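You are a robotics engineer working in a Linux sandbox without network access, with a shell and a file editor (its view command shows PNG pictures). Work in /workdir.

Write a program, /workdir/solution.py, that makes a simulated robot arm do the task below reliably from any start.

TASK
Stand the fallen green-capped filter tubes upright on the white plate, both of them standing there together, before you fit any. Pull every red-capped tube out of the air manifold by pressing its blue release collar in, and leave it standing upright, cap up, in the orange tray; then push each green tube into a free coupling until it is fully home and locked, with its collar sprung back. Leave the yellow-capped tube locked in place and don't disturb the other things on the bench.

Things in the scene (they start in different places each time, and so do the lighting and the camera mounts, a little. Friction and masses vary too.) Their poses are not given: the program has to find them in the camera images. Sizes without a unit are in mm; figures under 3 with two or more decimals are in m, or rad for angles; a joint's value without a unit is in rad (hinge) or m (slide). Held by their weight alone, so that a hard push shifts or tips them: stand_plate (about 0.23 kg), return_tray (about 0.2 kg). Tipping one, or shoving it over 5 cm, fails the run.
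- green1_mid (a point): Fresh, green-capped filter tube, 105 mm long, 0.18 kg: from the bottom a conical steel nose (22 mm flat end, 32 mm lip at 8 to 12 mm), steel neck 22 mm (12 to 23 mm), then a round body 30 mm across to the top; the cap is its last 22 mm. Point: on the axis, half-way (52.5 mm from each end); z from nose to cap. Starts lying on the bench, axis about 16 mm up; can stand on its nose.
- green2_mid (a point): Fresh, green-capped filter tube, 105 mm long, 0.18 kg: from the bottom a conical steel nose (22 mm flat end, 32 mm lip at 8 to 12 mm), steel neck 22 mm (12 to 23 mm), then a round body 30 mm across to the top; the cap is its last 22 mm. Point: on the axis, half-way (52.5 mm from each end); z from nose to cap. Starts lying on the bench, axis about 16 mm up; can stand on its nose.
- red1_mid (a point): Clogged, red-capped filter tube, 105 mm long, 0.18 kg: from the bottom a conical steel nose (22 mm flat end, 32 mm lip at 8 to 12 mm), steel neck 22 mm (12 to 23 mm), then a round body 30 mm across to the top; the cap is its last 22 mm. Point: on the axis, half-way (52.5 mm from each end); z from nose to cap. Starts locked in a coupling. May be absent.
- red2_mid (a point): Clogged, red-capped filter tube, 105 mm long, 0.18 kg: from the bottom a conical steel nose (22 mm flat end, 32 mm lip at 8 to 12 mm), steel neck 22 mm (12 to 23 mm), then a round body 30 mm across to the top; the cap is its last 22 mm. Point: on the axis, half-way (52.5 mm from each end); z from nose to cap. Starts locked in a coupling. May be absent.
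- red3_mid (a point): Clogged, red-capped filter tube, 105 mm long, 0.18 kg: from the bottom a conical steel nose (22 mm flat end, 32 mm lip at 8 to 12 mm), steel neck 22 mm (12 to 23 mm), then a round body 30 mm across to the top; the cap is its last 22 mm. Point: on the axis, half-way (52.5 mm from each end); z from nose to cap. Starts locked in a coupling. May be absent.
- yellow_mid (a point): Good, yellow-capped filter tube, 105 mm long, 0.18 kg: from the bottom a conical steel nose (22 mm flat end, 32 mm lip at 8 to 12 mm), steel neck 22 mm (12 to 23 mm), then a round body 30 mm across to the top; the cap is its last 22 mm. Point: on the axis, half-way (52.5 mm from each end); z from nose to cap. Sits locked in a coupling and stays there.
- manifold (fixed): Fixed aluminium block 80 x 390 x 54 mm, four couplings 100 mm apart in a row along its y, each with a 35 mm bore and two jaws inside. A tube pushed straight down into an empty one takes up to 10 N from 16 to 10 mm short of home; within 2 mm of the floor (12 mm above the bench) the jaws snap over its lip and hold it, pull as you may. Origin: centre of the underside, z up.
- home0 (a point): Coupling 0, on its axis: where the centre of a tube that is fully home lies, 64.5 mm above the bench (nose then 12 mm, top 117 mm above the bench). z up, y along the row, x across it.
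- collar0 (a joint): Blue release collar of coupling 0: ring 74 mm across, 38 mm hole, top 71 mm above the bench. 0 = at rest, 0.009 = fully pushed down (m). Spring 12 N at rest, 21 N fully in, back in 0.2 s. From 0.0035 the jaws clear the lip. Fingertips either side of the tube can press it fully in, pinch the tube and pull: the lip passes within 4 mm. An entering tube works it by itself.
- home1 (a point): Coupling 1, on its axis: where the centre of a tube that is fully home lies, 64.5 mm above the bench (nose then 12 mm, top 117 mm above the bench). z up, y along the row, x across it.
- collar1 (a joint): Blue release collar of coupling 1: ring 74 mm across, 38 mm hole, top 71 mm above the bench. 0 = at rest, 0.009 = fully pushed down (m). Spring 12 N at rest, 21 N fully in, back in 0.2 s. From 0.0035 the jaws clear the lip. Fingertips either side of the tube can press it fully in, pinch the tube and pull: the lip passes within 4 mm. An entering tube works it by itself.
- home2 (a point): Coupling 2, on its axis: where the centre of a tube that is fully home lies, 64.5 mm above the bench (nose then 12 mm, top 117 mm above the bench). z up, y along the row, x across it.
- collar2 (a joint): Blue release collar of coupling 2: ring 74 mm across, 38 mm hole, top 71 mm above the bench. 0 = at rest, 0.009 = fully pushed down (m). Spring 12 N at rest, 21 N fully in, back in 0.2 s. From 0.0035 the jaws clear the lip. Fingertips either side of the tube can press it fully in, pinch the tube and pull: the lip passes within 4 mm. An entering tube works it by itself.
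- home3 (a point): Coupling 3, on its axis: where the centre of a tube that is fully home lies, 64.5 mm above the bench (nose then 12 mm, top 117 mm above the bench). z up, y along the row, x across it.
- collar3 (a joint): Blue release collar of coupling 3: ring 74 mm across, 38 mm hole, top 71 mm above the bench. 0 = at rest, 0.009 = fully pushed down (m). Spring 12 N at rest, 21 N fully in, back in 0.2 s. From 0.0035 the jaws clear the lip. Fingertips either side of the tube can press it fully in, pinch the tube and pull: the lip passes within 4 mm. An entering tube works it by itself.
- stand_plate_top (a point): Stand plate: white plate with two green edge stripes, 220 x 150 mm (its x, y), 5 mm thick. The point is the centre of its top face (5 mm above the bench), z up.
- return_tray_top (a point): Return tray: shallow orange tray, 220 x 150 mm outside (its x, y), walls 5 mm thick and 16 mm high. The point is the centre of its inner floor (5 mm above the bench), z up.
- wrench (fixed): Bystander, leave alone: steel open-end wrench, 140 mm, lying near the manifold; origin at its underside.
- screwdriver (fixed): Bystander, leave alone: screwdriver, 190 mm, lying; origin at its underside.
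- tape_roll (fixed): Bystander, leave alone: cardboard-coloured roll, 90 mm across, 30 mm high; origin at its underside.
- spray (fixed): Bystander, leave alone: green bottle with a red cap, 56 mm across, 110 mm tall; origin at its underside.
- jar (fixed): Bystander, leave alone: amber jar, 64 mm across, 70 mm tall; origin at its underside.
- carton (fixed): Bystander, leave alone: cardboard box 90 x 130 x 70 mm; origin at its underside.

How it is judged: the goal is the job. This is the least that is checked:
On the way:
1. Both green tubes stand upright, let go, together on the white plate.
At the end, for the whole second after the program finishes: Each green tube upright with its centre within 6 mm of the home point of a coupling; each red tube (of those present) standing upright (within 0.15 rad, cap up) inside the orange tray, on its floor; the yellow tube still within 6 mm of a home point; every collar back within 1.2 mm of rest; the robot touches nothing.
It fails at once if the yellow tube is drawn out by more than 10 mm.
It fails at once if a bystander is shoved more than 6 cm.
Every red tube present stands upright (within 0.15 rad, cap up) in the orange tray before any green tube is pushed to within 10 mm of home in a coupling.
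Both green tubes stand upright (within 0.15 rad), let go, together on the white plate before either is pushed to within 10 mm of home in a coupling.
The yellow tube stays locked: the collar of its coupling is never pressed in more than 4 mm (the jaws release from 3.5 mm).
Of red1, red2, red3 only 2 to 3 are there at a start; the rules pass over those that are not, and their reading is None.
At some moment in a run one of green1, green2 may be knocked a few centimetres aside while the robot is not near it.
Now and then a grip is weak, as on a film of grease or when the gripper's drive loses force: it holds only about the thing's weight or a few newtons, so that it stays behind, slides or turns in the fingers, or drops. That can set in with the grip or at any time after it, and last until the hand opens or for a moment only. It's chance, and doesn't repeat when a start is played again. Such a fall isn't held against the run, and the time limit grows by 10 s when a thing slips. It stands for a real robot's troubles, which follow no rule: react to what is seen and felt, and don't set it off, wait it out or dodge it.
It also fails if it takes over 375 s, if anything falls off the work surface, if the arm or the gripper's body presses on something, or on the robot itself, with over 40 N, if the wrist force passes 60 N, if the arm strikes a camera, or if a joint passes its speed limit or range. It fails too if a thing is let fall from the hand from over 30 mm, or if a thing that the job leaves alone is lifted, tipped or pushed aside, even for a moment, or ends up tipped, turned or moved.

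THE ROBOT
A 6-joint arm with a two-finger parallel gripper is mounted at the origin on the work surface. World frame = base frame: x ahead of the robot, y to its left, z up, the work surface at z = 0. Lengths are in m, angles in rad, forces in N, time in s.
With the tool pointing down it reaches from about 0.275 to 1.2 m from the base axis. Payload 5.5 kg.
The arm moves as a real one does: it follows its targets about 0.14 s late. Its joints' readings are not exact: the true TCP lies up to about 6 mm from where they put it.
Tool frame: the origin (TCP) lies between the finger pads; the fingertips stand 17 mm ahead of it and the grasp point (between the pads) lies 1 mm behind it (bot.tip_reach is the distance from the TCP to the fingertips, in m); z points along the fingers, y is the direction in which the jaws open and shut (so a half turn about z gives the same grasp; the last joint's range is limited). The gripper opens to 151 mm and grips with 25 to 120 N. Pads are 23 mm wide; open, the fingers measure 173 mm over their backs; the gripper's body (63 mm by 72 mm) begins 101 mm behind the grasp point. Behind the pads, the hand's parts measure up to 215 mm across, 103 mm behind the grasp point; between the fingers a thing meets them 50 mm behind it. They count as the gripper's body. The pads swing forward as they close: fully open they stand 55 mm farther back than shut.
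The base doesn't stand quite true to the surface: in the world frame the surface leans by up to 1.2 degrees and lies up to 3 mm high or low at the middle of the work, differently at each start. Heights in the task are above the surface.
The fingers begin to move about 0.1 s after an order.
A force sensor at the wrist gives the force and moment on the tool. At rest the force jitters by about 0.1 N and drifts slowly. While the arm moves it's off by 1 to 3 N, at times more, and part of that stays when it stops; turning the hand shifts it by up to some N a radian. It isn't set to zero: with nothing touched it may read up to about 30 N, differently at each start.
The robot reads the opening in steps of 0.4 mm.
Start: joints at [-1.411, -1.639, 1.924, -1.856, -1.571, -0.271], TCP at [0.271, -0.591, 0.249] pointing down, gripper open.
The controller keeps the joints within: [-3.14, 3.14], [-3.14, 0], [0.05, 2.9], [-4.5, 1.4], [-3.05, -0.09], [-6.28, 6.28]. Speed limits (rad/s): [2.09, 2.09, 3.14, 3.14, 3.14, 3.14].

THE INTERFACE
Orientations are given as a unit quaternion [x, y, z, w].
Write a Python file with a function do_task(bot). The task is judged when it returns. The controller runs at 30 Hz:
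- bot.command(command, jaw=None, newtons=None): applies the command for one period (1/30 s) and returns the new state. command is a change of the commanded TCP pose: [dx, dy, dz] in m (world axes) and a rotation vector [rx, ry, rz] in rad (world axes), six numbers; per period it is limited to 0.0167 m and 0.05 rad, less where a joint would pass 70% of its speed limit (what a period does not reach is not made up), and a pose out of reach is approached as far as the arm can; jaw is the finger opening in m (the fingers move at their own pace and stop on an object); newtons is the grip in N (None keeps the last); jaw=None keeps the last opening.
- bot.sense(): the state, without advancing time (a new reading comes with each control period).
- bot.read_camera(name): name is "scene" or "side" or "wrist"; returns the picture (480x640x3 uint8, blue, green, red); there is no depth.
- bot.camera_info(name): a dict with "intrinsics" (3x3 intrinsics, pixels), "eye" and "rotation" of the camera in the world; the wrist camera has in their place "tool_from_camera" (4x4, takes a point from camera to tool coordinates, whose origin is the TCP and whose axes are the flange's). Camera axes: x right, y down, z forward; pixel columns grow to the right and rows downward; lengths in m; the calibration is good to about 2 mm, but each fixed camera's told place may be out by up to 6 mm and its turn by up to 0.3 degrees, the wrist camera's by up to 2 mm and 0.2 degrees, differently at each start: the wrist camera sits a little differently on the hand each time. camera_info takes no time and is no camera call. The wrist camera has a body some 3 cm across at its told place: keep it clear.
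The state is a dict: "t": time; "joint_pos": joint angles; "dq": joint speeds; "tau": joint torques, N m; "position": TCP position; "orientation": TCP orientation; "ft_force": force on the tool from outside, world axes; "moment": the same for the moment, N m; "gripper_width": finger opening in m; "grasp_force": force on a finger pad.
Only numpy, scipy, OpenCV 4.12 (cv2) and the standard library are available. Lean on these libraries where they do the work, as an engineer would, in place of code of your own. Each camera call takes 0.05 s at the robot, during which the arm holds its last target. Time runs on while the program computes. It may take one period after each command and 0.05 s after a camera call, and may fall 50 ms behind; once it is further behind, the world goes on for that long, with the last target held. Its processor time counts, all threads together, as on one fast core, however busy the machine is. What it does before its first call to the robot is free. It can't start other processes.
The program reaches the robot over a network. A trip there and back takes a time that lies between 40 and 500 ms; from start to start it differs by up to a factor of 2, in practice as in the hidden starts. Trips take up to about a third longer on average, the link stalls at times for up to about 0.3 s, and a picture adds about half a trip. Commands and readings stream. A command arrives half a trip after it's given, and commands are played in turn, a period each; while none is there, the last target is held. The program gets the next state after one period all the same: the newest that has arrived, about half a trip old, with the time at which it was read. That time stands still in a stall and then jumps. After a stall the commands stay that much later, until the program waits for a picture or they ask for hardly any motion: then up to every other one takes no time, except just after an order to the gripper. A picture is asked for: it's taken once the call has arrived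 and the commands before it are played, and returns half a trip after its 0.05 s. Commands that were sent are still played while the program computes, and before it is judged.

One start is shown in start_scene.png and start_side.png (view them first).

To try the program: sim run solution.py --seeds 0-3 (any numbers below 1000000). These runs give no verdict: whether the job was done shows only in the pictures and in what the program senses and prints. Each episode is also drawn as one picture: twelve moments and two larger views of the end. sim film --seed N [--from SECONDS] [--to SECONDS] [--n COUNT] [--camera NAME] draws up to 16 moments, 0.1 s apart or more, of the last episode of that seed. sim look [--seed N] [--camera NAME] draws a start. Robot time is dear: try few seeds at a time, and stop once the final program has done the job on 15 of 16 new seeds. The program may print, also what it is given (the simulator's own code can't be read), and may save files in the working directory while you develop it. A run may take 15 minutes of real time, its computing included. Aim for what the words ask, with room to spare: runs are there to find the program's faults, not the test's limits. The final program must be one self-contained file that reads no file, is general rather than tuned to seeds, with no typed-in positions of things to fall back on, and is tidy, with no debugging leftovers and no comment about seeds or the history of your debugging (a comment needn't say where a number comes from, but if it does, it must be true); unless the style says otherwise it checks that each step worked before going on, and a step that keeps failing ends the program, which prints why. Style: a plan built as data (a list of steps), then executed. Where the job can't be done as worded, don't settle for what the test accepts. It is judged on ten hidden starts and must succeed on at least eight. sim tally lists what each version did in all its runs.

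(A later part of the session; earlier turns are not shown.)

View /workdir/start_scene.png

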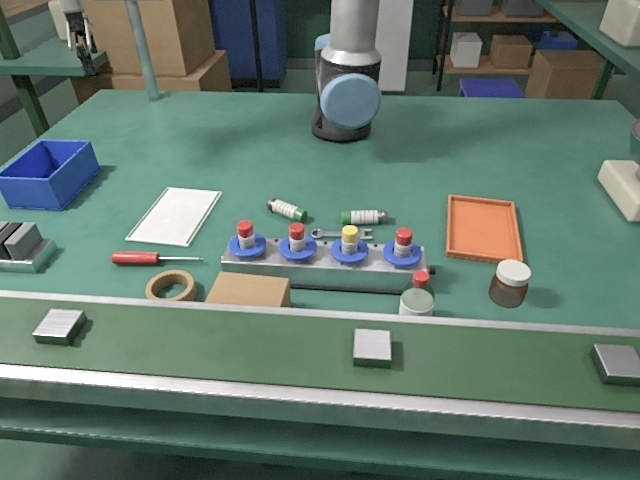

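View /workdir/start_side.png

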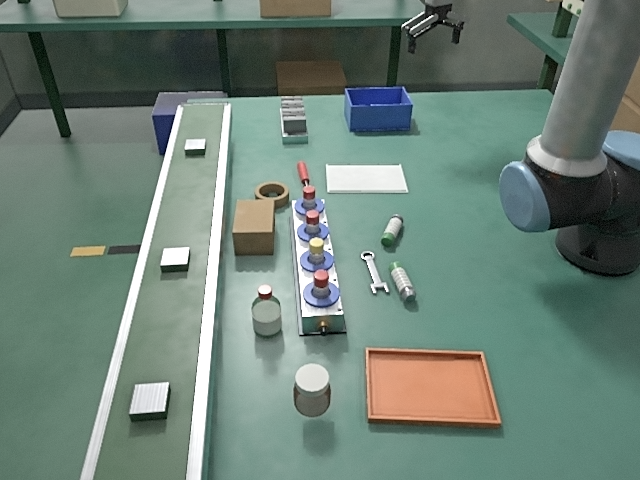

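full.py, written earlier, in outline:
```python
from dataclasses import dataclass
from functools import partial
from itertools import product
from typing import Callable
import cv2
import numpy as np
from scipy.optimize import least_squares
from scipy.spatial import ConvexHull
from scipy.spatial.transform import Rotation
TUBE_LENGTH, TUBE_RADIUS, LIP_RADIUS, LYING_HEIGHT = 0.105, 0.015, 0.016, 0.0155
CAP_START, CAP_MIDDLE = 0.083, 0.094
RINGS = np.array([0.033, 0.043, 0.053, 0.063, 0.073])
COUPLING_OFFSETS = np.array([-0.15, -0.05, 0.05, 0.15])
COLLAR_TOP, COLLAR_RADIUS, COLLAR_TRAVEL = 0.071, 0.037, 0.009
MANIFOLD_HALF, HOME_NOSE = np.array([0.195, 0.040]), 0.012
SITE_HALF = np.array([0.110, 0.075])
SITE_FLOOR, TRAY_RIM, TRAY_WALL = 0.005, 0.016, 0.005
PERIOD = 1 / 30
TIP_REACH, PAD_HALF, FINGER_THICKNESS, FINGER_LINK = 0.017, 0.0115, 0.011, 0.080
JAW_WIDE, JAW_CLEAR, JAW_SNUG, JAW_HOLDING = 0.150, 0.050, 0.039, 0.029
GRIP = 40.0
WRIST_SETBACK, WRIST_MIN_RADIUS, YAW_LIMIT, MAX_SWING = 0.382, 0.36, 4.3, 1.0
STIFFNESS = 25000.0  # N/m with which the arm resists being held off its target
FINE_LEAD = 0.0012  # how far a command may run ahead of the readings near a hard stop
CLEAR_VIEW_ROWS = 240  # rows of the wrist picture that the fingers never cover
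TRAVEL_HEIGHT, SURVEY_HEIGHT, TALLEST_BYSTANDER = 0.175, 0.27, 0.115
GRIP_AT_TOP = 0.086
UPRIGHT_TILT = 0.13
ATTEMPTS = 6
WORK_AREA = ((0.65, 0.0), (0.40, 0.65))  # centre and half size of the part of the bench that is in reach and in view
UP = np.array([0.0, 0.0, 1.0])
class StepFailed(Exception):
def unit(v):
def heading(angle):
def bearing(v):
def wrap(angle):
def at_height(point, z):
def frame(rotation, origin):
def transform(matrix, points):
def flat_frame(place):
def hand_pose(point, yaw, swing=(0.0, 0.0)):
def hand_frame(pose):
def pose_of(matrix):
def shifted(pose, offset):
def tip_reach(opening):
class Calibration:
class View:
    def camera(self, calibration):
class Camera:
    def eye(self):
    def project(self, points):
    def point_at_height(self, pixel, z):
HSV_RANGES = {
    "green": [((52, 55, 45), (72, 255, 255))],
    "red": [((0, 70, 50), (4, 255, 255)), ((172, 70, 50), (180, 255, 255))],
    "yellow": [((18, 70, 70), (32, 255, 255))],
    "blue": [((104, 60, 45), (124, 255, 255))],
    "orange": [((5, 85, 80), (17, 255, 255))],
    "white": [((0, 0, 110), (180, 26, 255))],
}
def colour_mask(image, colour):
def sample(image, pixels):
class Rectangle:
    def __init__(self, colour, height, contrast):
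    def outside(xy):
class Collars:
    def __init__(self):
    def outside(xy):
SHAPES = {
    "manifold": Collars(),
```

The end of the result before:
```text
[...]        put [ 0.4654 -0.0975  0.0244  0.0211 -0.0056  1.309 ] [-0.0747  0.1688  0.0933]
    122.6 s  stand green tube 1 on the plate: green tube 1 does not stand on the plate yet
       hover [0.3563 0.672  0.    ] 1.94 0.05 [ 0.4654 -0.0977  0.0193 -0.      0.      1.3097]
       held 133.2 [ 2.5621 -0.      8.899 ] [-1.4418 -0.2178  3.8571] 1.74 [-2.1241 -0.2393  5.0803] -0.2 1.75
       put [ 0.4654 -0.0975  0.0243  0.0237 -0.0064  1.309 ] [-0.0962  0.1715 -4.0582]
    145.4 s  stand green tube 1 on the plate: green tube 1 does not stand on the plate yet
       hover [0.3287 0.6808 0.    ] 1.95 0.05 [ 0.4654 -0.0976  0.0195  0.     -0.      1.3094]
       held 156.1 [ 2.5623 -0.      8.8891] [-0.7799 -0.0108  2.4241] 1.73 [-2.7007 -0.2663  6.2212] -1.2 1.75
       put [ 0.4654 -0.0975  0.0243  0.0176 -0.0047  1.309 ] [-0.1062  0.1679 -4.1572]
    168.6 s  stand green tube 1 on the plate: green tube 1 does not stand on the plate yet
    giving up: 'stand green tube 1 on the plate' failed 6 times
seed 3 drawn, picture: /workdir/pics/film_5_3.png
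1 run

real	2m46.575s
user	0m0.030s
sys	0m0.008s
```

```bash
cd /workdir; sim film --seed 3 --from 20 --to 42 --n 16; cat > sheet.py <<'E'
import cv2,numpy as np,pickle,sys
l,p,D=pickle.load(open(f'd/r{sys.argv[1]}.pkl','rb'));a,b=float(sys.argv[2]),float(sys.argv[3])
ims=[]
for n,im,s,_ in p:
    if a<=s['t']<=b: im=im.copy();cv2.putText(im,'%.1f'%s['t'],(5,470),0,1,(0,255,255),2);ims.append(im)
ims=ims[:12];ims+=[ims[0]*0]*(-len(ims)%3)
cv2.imwrite('m.png',np.vstack([np.hstack(ims[i:i+3]) for i in range(0,len(ims),3)]))
E
python3 sheet.py 8348 14 52
```

View /workdir/m.png

```text
picture: /workdir/pics/part_0_3.png
Traceback (most recent call last):
  File "/workdir/sheet.py", line 2, in <module>
    l,p,D=pickle.load(open(f'd/r{sys.argv[1]}.pkl','rb'));a,b=float(sys.argv[2]),float(sys.argv[3])
          ~~~~~~~~~~~^^^^^^^^^^^^^^^^^^^^^^^^^^^^^^^^^^^^
ModuleNotFoundError: No module named 'program'
```

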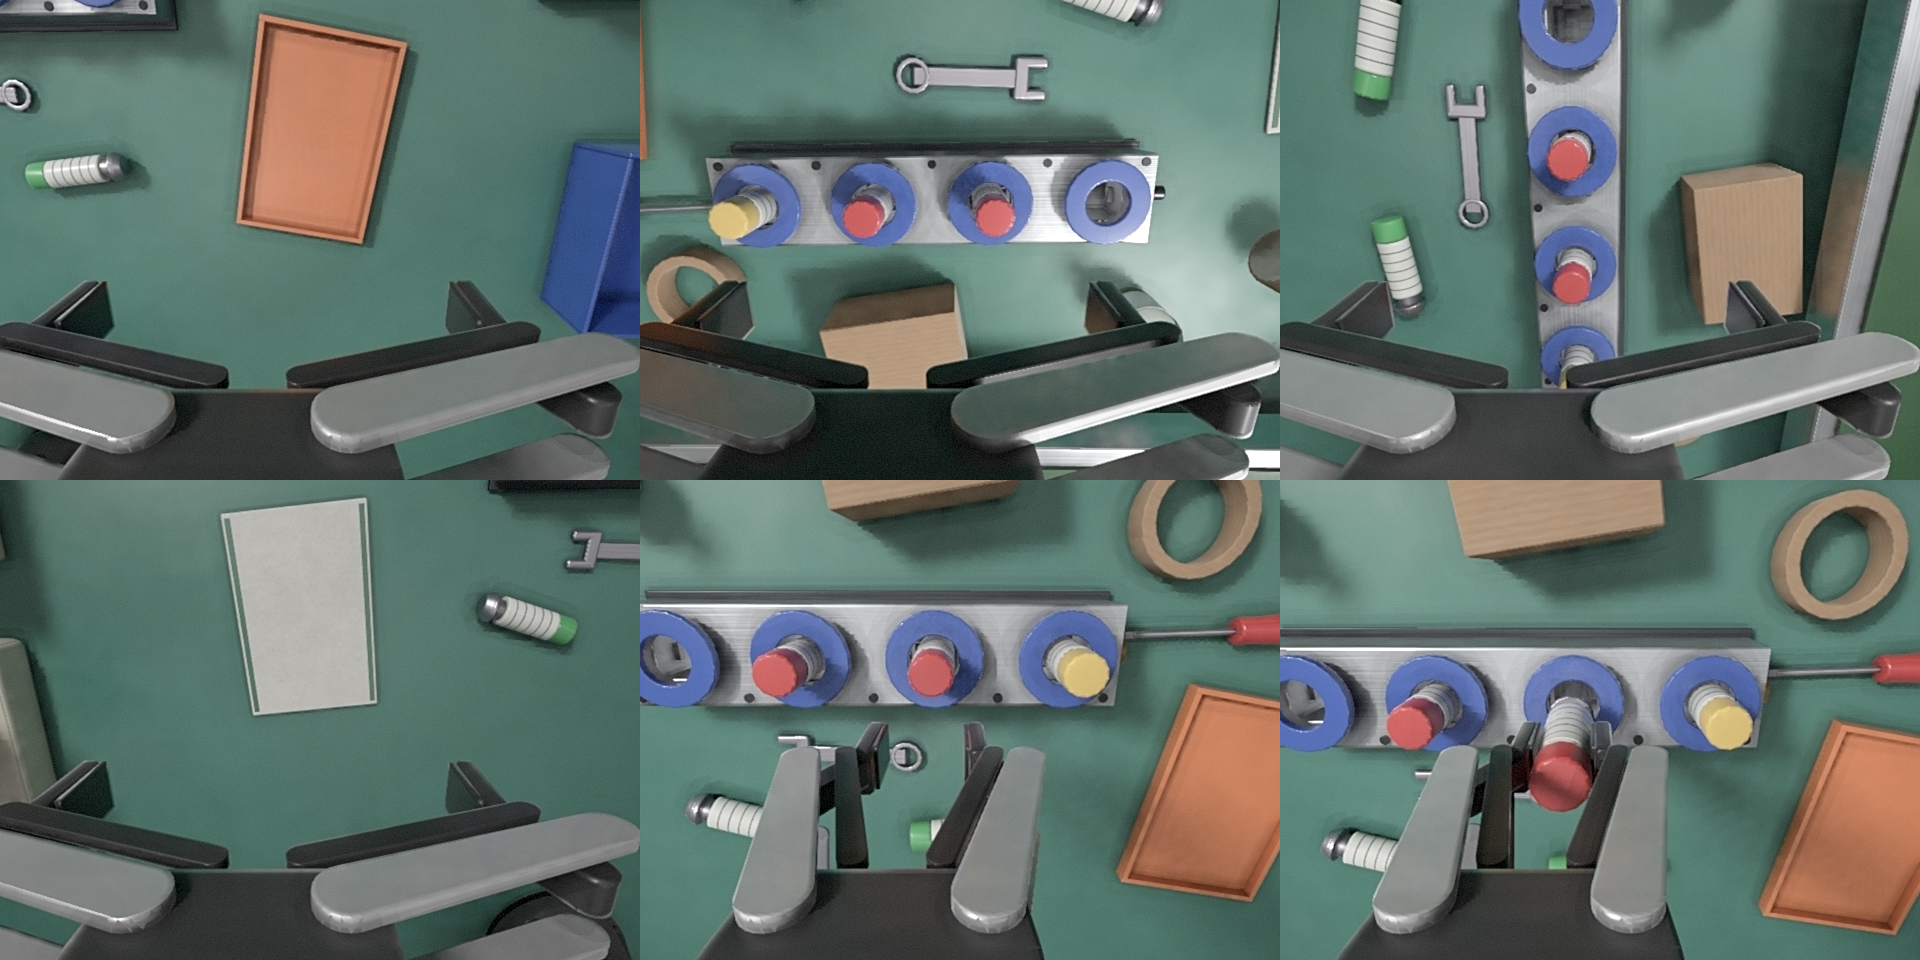

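```bash
cd /workdir; cat > ld.py <<'E'
import sys,pickle,numpy as np,cv2,full
sys.modules['program']=full
from full import *
np.set_printoptions(precision=4,suppress=True,linewidth=200)
def load(k): return pickle.load(open(f'd/r{k}.pkl','rb'))
E
sed -i '1s/.*/from ld import */' sheet.py; python3 sheet.py 8348 14 52
```

View /workdir/m.png

View /workdir/pics/part_0_3.png

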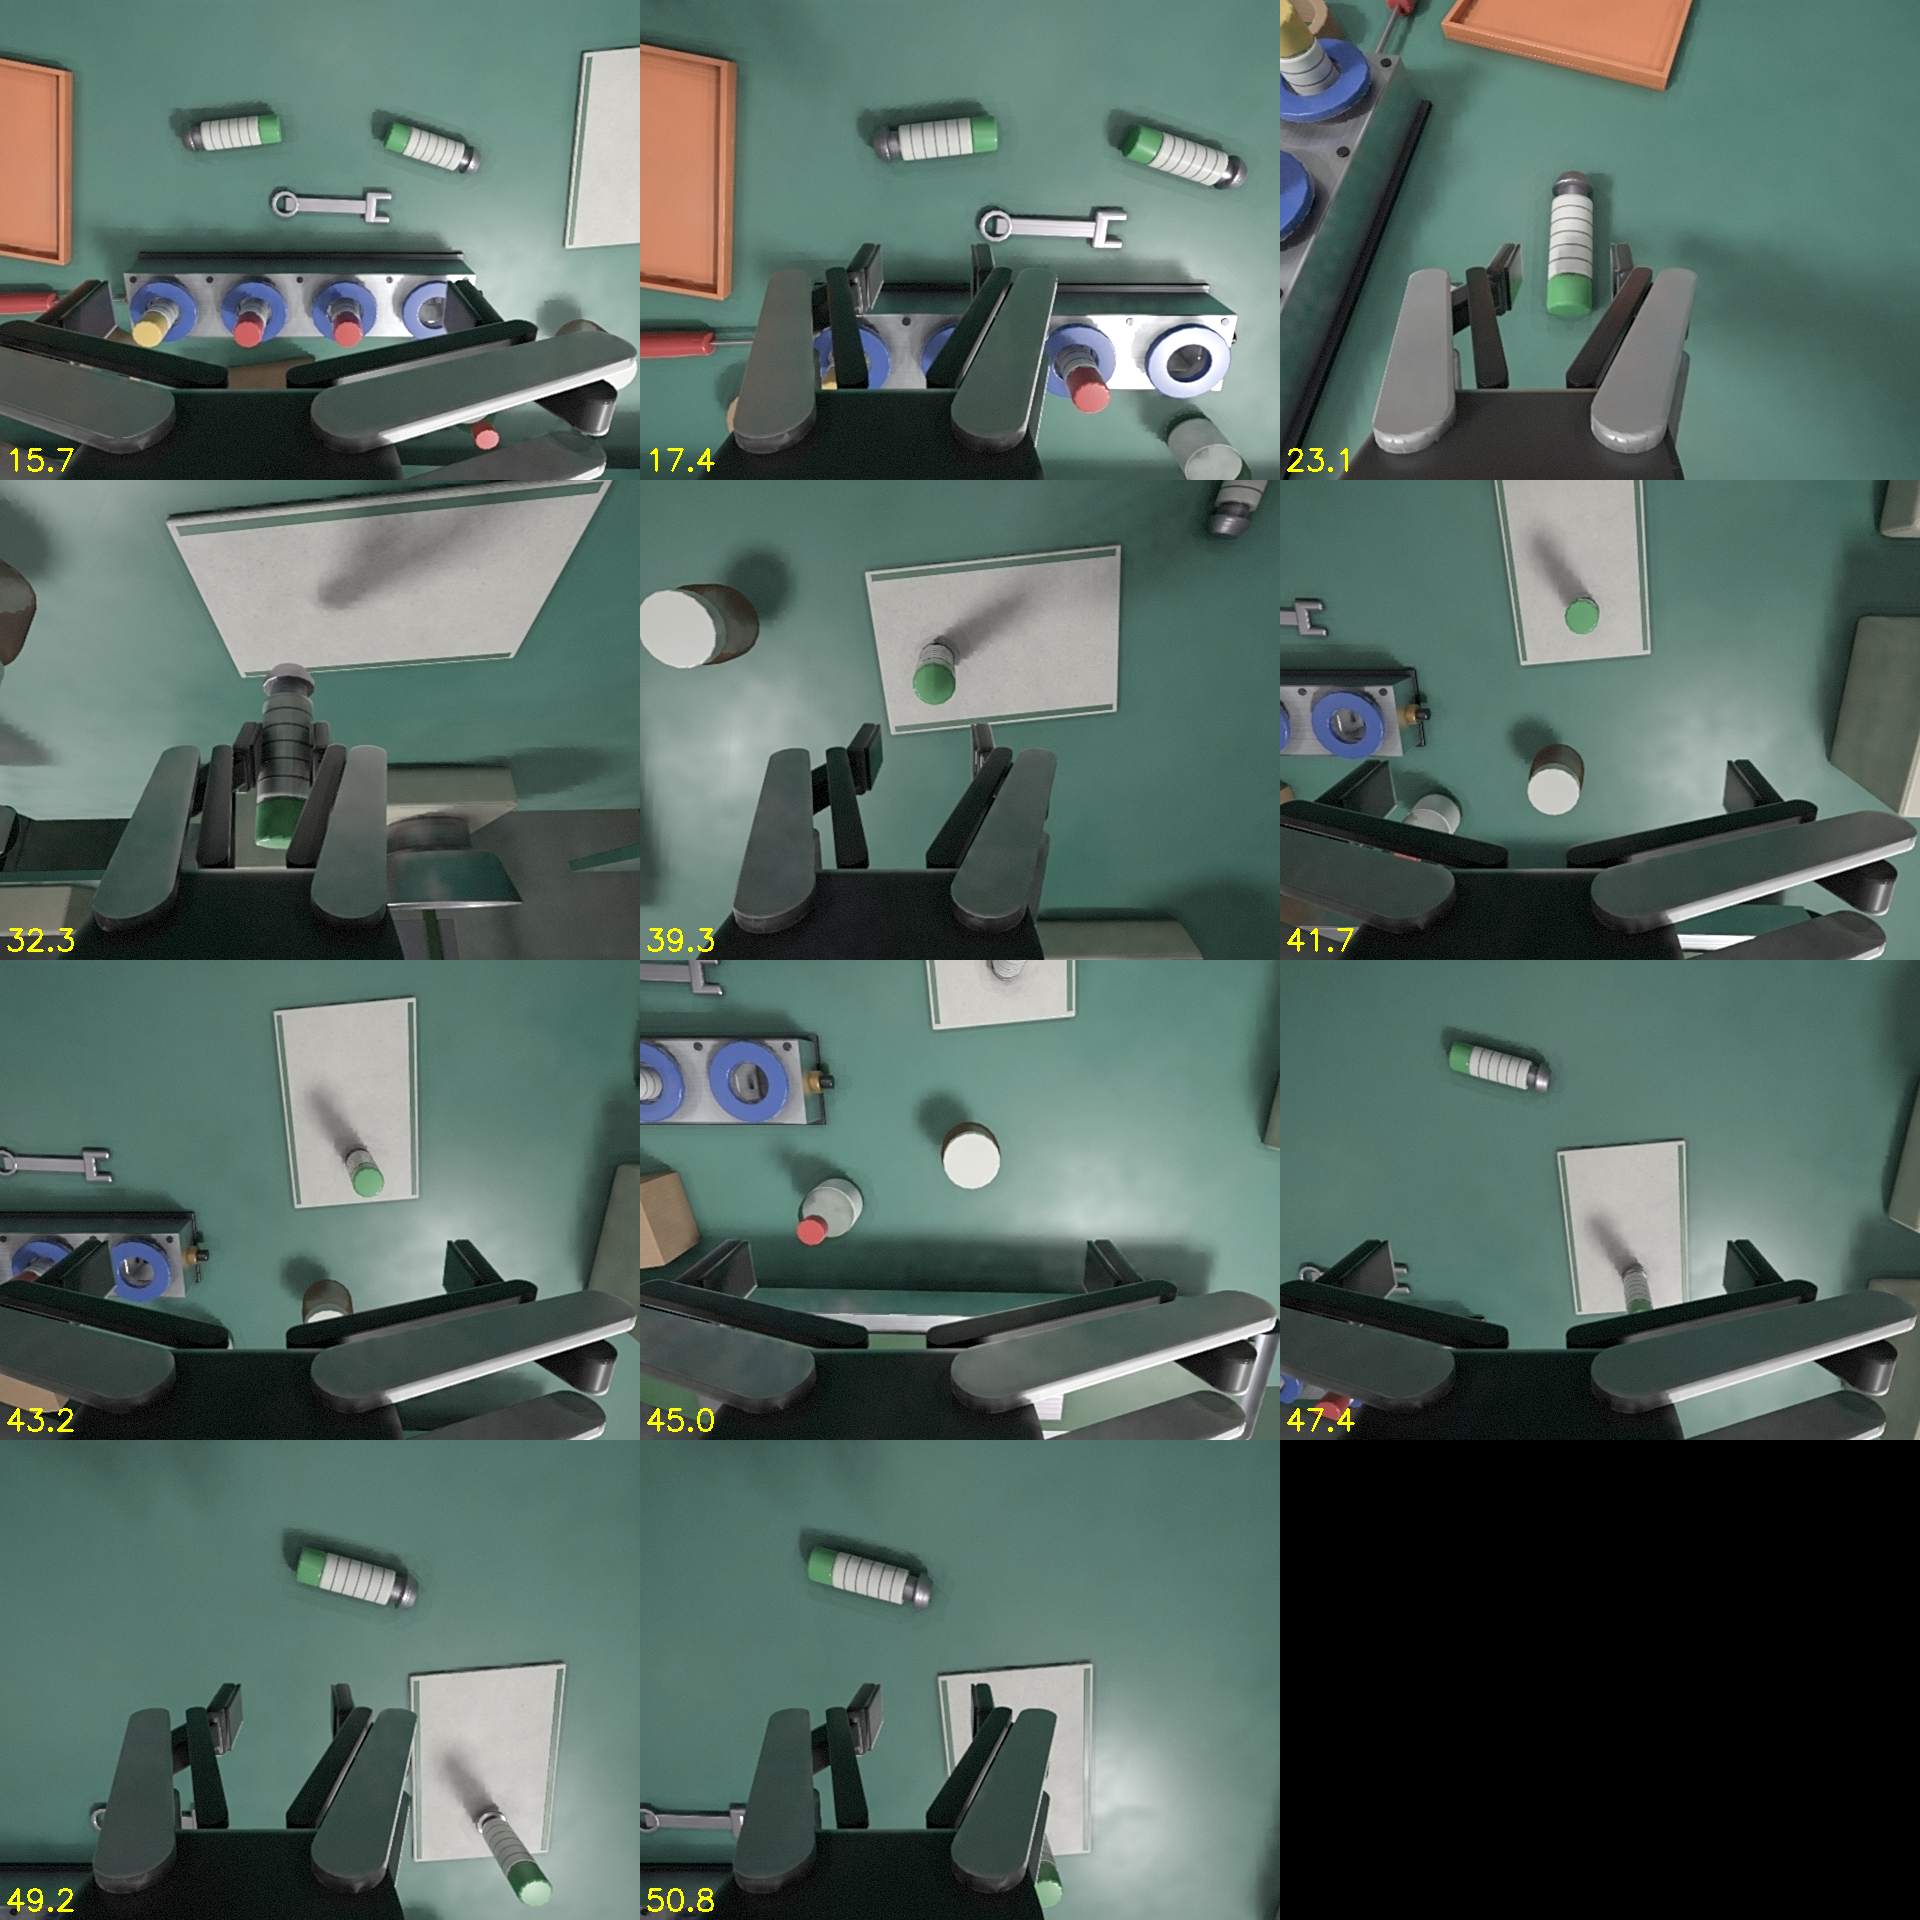

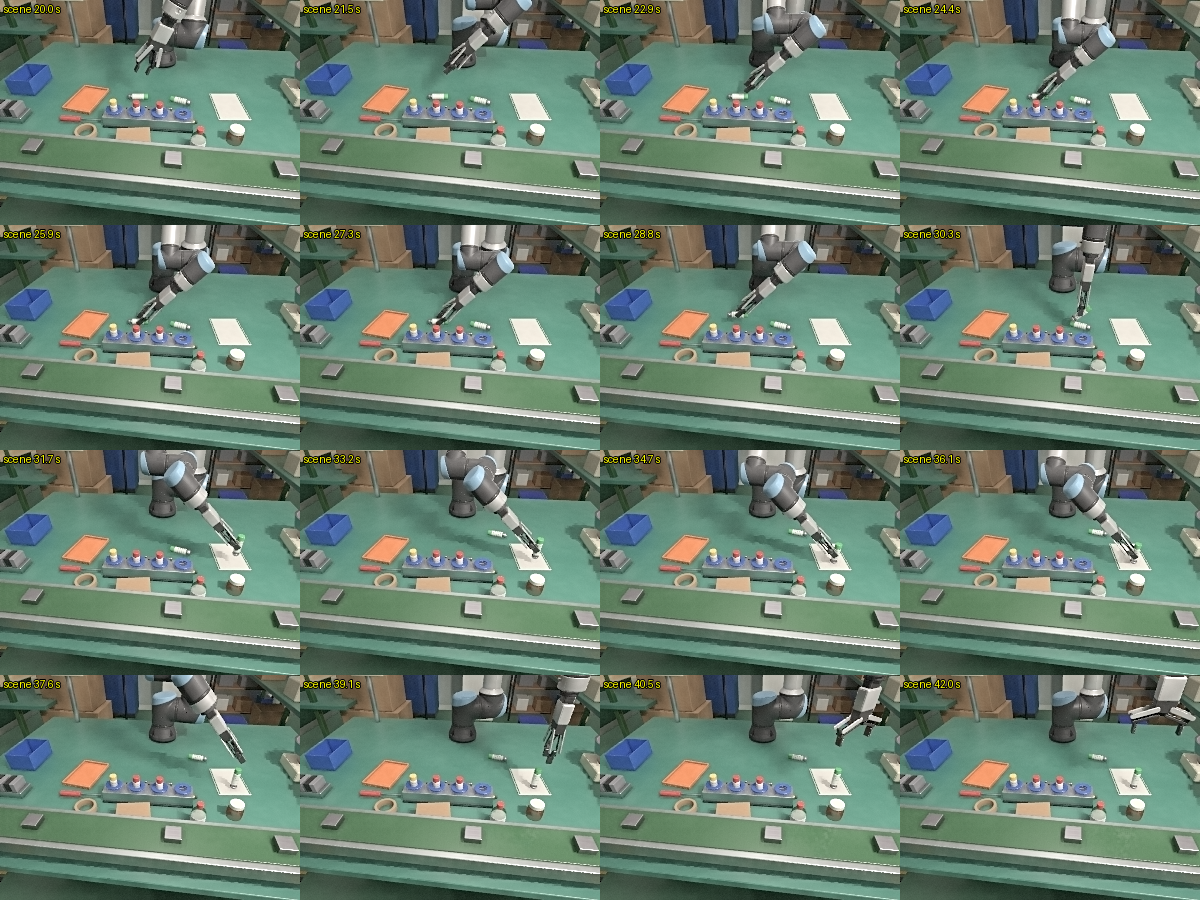

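```bash
cd /workdir; cat > q.py <<'E'
from ld import *
l,p,D=load(8348)
m=(l[:,0]>80)&(l[:,0]<95)
for r in l[m][::8]: print(r[:1].round(2),(r[1:7]*1000).round(1),r[7:10].round(1),(r[10]*1000).round(1),r[11].round(1))
E
python3 q.py
```

```text
[80.03] [465.3 -97.6  86.2 465.5 -97.8 123.4] [ 4.3 -0.8  0.7] 50.1 0.0
[80.31] [465.3 -97.6  86.2 465.  -97.4  88.8] [ 4.   0.  -1.1] 50.1 0.0
[80.98] [465.3 -97.5  84.5 465.2 -97.6  86.2] [ 4.1 -0.3  0.4] 50.1 0.0
[81.24] [465.5 -97.   61.2 465.3 -97.6  86.1] [ 4.2 -0.3  1. ] 50.1 0.0
[81.52] [465.5 -97.   48.  465.4 -97.1  66.3] [ 4.3 -0.  -1. ] 50.1 0.0
[81.78] [465.5 -97.   28.6 465.7 -97.1  55.8] [ 4.9 -0.4  0.4] 50.1 0.0
[82.02] [465.5 -97.   28.2 465.5 -96.9  34.6] [ 5.2  0.4 -0.3] 50.1 0.0
[82.31] [465.5 -97.   28.2 465.5 -96.9  28.3] [ 4.3 -0.3  0.6] 50.1 0.0
[82.58] [465.5 -97.   27.7 465.5 -97.   28.2] [ 4.5 -0.3  0.4] 50.1 0.0
[82.85] [465.5 -97.   26.9 465.5 -97.   27.9] [ 4.4 -0.4  0.6] 50.1 0.0
[83.12] [465.5 -97.   26.1 465.5 -97.   27.2] [ 4.6 -0.2  0.4] 50.1 0.0
[83.38] [465.5 -97.   25.6 465.5 -97.   26.4] [ 4.1 -0.1  0.5] 50.1 0.0
[83.64] [465.5 -97.   24.8 465.5 -97.   26. ] [ 4.4 -0.4  0.1] 50.1 0.0
[83.89] [465.5 -97.   24.2 465.5 -97.   25.3] [ 4.4 -0.3  0.4] 50.1 0.0
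[84.18] [465.5 -97.   23.9 465.5 -97.   24.5] [ 4.4 -0.1  0.5] 50.1 0.0
[84.44] [465.5 -97.   23.1 465.5 -97.   24.2] [ 4.4 -0.2  0.4] 50.1 0.0
[84.71] [465.5 -97.   22.5 465.5 -97.   23.6] [ 4.2 -0.6  0.5] 50.1 0.0
[84.98] [465.5 -97.   21.7 465.5 -97.   22.8] [ 4.4 -0.2  0.5] 50.1 0.0
[85.24] [465.5 -97.   21.2 465.5 -97.   22.1] [ 4.3 -0.2  0.6] 50.1 0.0
[85.5] [465.5 -97.   21.2 465.5 -97.   21.4] [ 4.2 -0.2  0.5] 50.1 0.0
[85.78] [465.5 -97.   21.2 465.5 -97.   21.2] [ 4.4 -0.3  0.7] 50.1 0.0
[86.04] [465.5 -97.   21.2 465.5 -97.   21.2] [ 4.2 -0.3  0.7] 31.8 0.0
[86.32] [465.5 -97.   21.6 465.7 -97.1  21.5] [ 0.3  2.4 11.9] 27.4 39.2
[86.57] [465.5 -97.   53.  465.7 -97.1  21.6] [ 0.9  2.2 10.7] 27.4 39.3
[86.85] [465.5 -96.9 104.2 465.1 -96.7  24.8] [ 4.6  0.1 -3.5] 27.1 40.5
[87.12] [465.4 -97.2 112.8 465.4 -96.9  65.3] [ 4.2 -1.1 -2.7] 27.1 40.5
[87.38] [465.3 -97.4  85.1 465.8 -97.1 107.5] [ 4.2 -0.7  0.3] 27.1 40.5
[87.64] [465.3 -97.4  71.2 465.5 -97.5 110.6] [ 4.7 -0.5  1.5] 27.1 40.4
[87.9] [465.3 -97.4  71.2 464.9 -97.2  76.3] [ 4.3 -0.1 -4. ] 27.1 40.5
[88.81] [465.3 -97.4  71.2 465.2 -97.3  71. ] [ 4.5  0.1 -1.5] 27.1 40.5
[89.1] [465.3 -97.4  57.8 465.2 -97.3  71. ] [ 4.4  0.  -1.7] 27.1 40.5
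[89.36] [465.4 -97.4  34.1 465.4 -97.4  65.7] [ 4.9 -0.3 -0.6] 27.1 40.5
[89.62] [465.4 -97.4  31.2 465.2 -97.3  42.4] [ 5.1 -0.3 -2.1] 27.1 40.5
[89.9] [465.4 -97.4  31.2 465.1 -97.3  31.4] [ 4.3 -0.  -1.8] 27.1 40.5
[90.17] [465.4 -97.4  30.9 465.2 -97.3  31.1] [ 4.5 -0.1 -1.5] 27.1 40.5
[90.42] [465.4 -97.4  30.2 465.2 -97.3  31. ] [ 4.3 -0.2 -1.4] 27.1 40.5
[90.7] [465.4 -97.4  29.4 465.2 -97.3  30.3] [ 4.4 -0.4 -1.5] 27.1 40.5
[90.97] [465.4 -97.4  28.6 465.2 -97.3  29.5] [ 4.3 -0.3 -1.6] 27.1 40.5
[91.23] [465.4 -97.4  27.9 465.2 -97.3  28.8] [ 4.4 -0.3 -1.7] 27.1 40.5
[91.49] [465.4 -97.4  27.1 465.2 -97.3  28. ] [ 4.2 -0.  -1.6] 27.1 40.5
[91.77] [465.4 -97.4  26.3 465.2 -97.3  27.2] [ 4.2 -0.2 -1.6] 27.1 40.5
[92.02] [465.4 -97.4  25.6 465.2 -97.3  26.5] [ 4.4 -0.5 -1.3] 27.1 40.5
[92.29] [465.4 -97.4  24.8 465.2 -97.3  25.7] [ 4.5 -0.  -1.6] 27.1 40.5
[92.57] [465.4 -97.4  24.  465.2 -97.3  24.9] [ 4.4 -0.3 -1.8] 27.1 40.5
[92.82] [465.4 -97.4  23.3 465.2 -97.3  24.2] [ 4.3 -0.1 -1.7] 27.1 40.5
[93.1] [465.4 -97.4  22.5 465.2 -97.3  23.4] [ 4.5 -0.1 -1.7] 27.1 40.5
[93.36] [465.4 -97.4  21.7 465.2 -97.3  22.7] [ 4.3 -0.1 -1.9] 27.1 40.5
[93.62] [465.4 -97.4  21.  465.3 -97.3  22. ] [3.8 1.6 1.2] 27.1 40.6
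[93.87] [465.4 -97.4  21.8 465.4 -97.3  21.5] [-1.7  5.9 16.5] 27.1 42.3
[94.17] [465.4 -97.4  21.8 465.5 -97.3  21.4] [-7.6  9.4 29.4] 27.1 44.0
[94.43] [465.4 -97.4  21.8 465.4 -97.4  21.7] [ 4.2 -0.1  1. ] 42.8 0.0
[94.69] [465.4 -97.4  29.7 465.4 -97.4  21.8] [ 4.5 -0.1  0.6] 50.1 0.0
[94.96] [465.3 -97.4  76.7 465.3 -97.4  21.9] [ 4.4 -0.1 -0.1] 50.1 0.0
```

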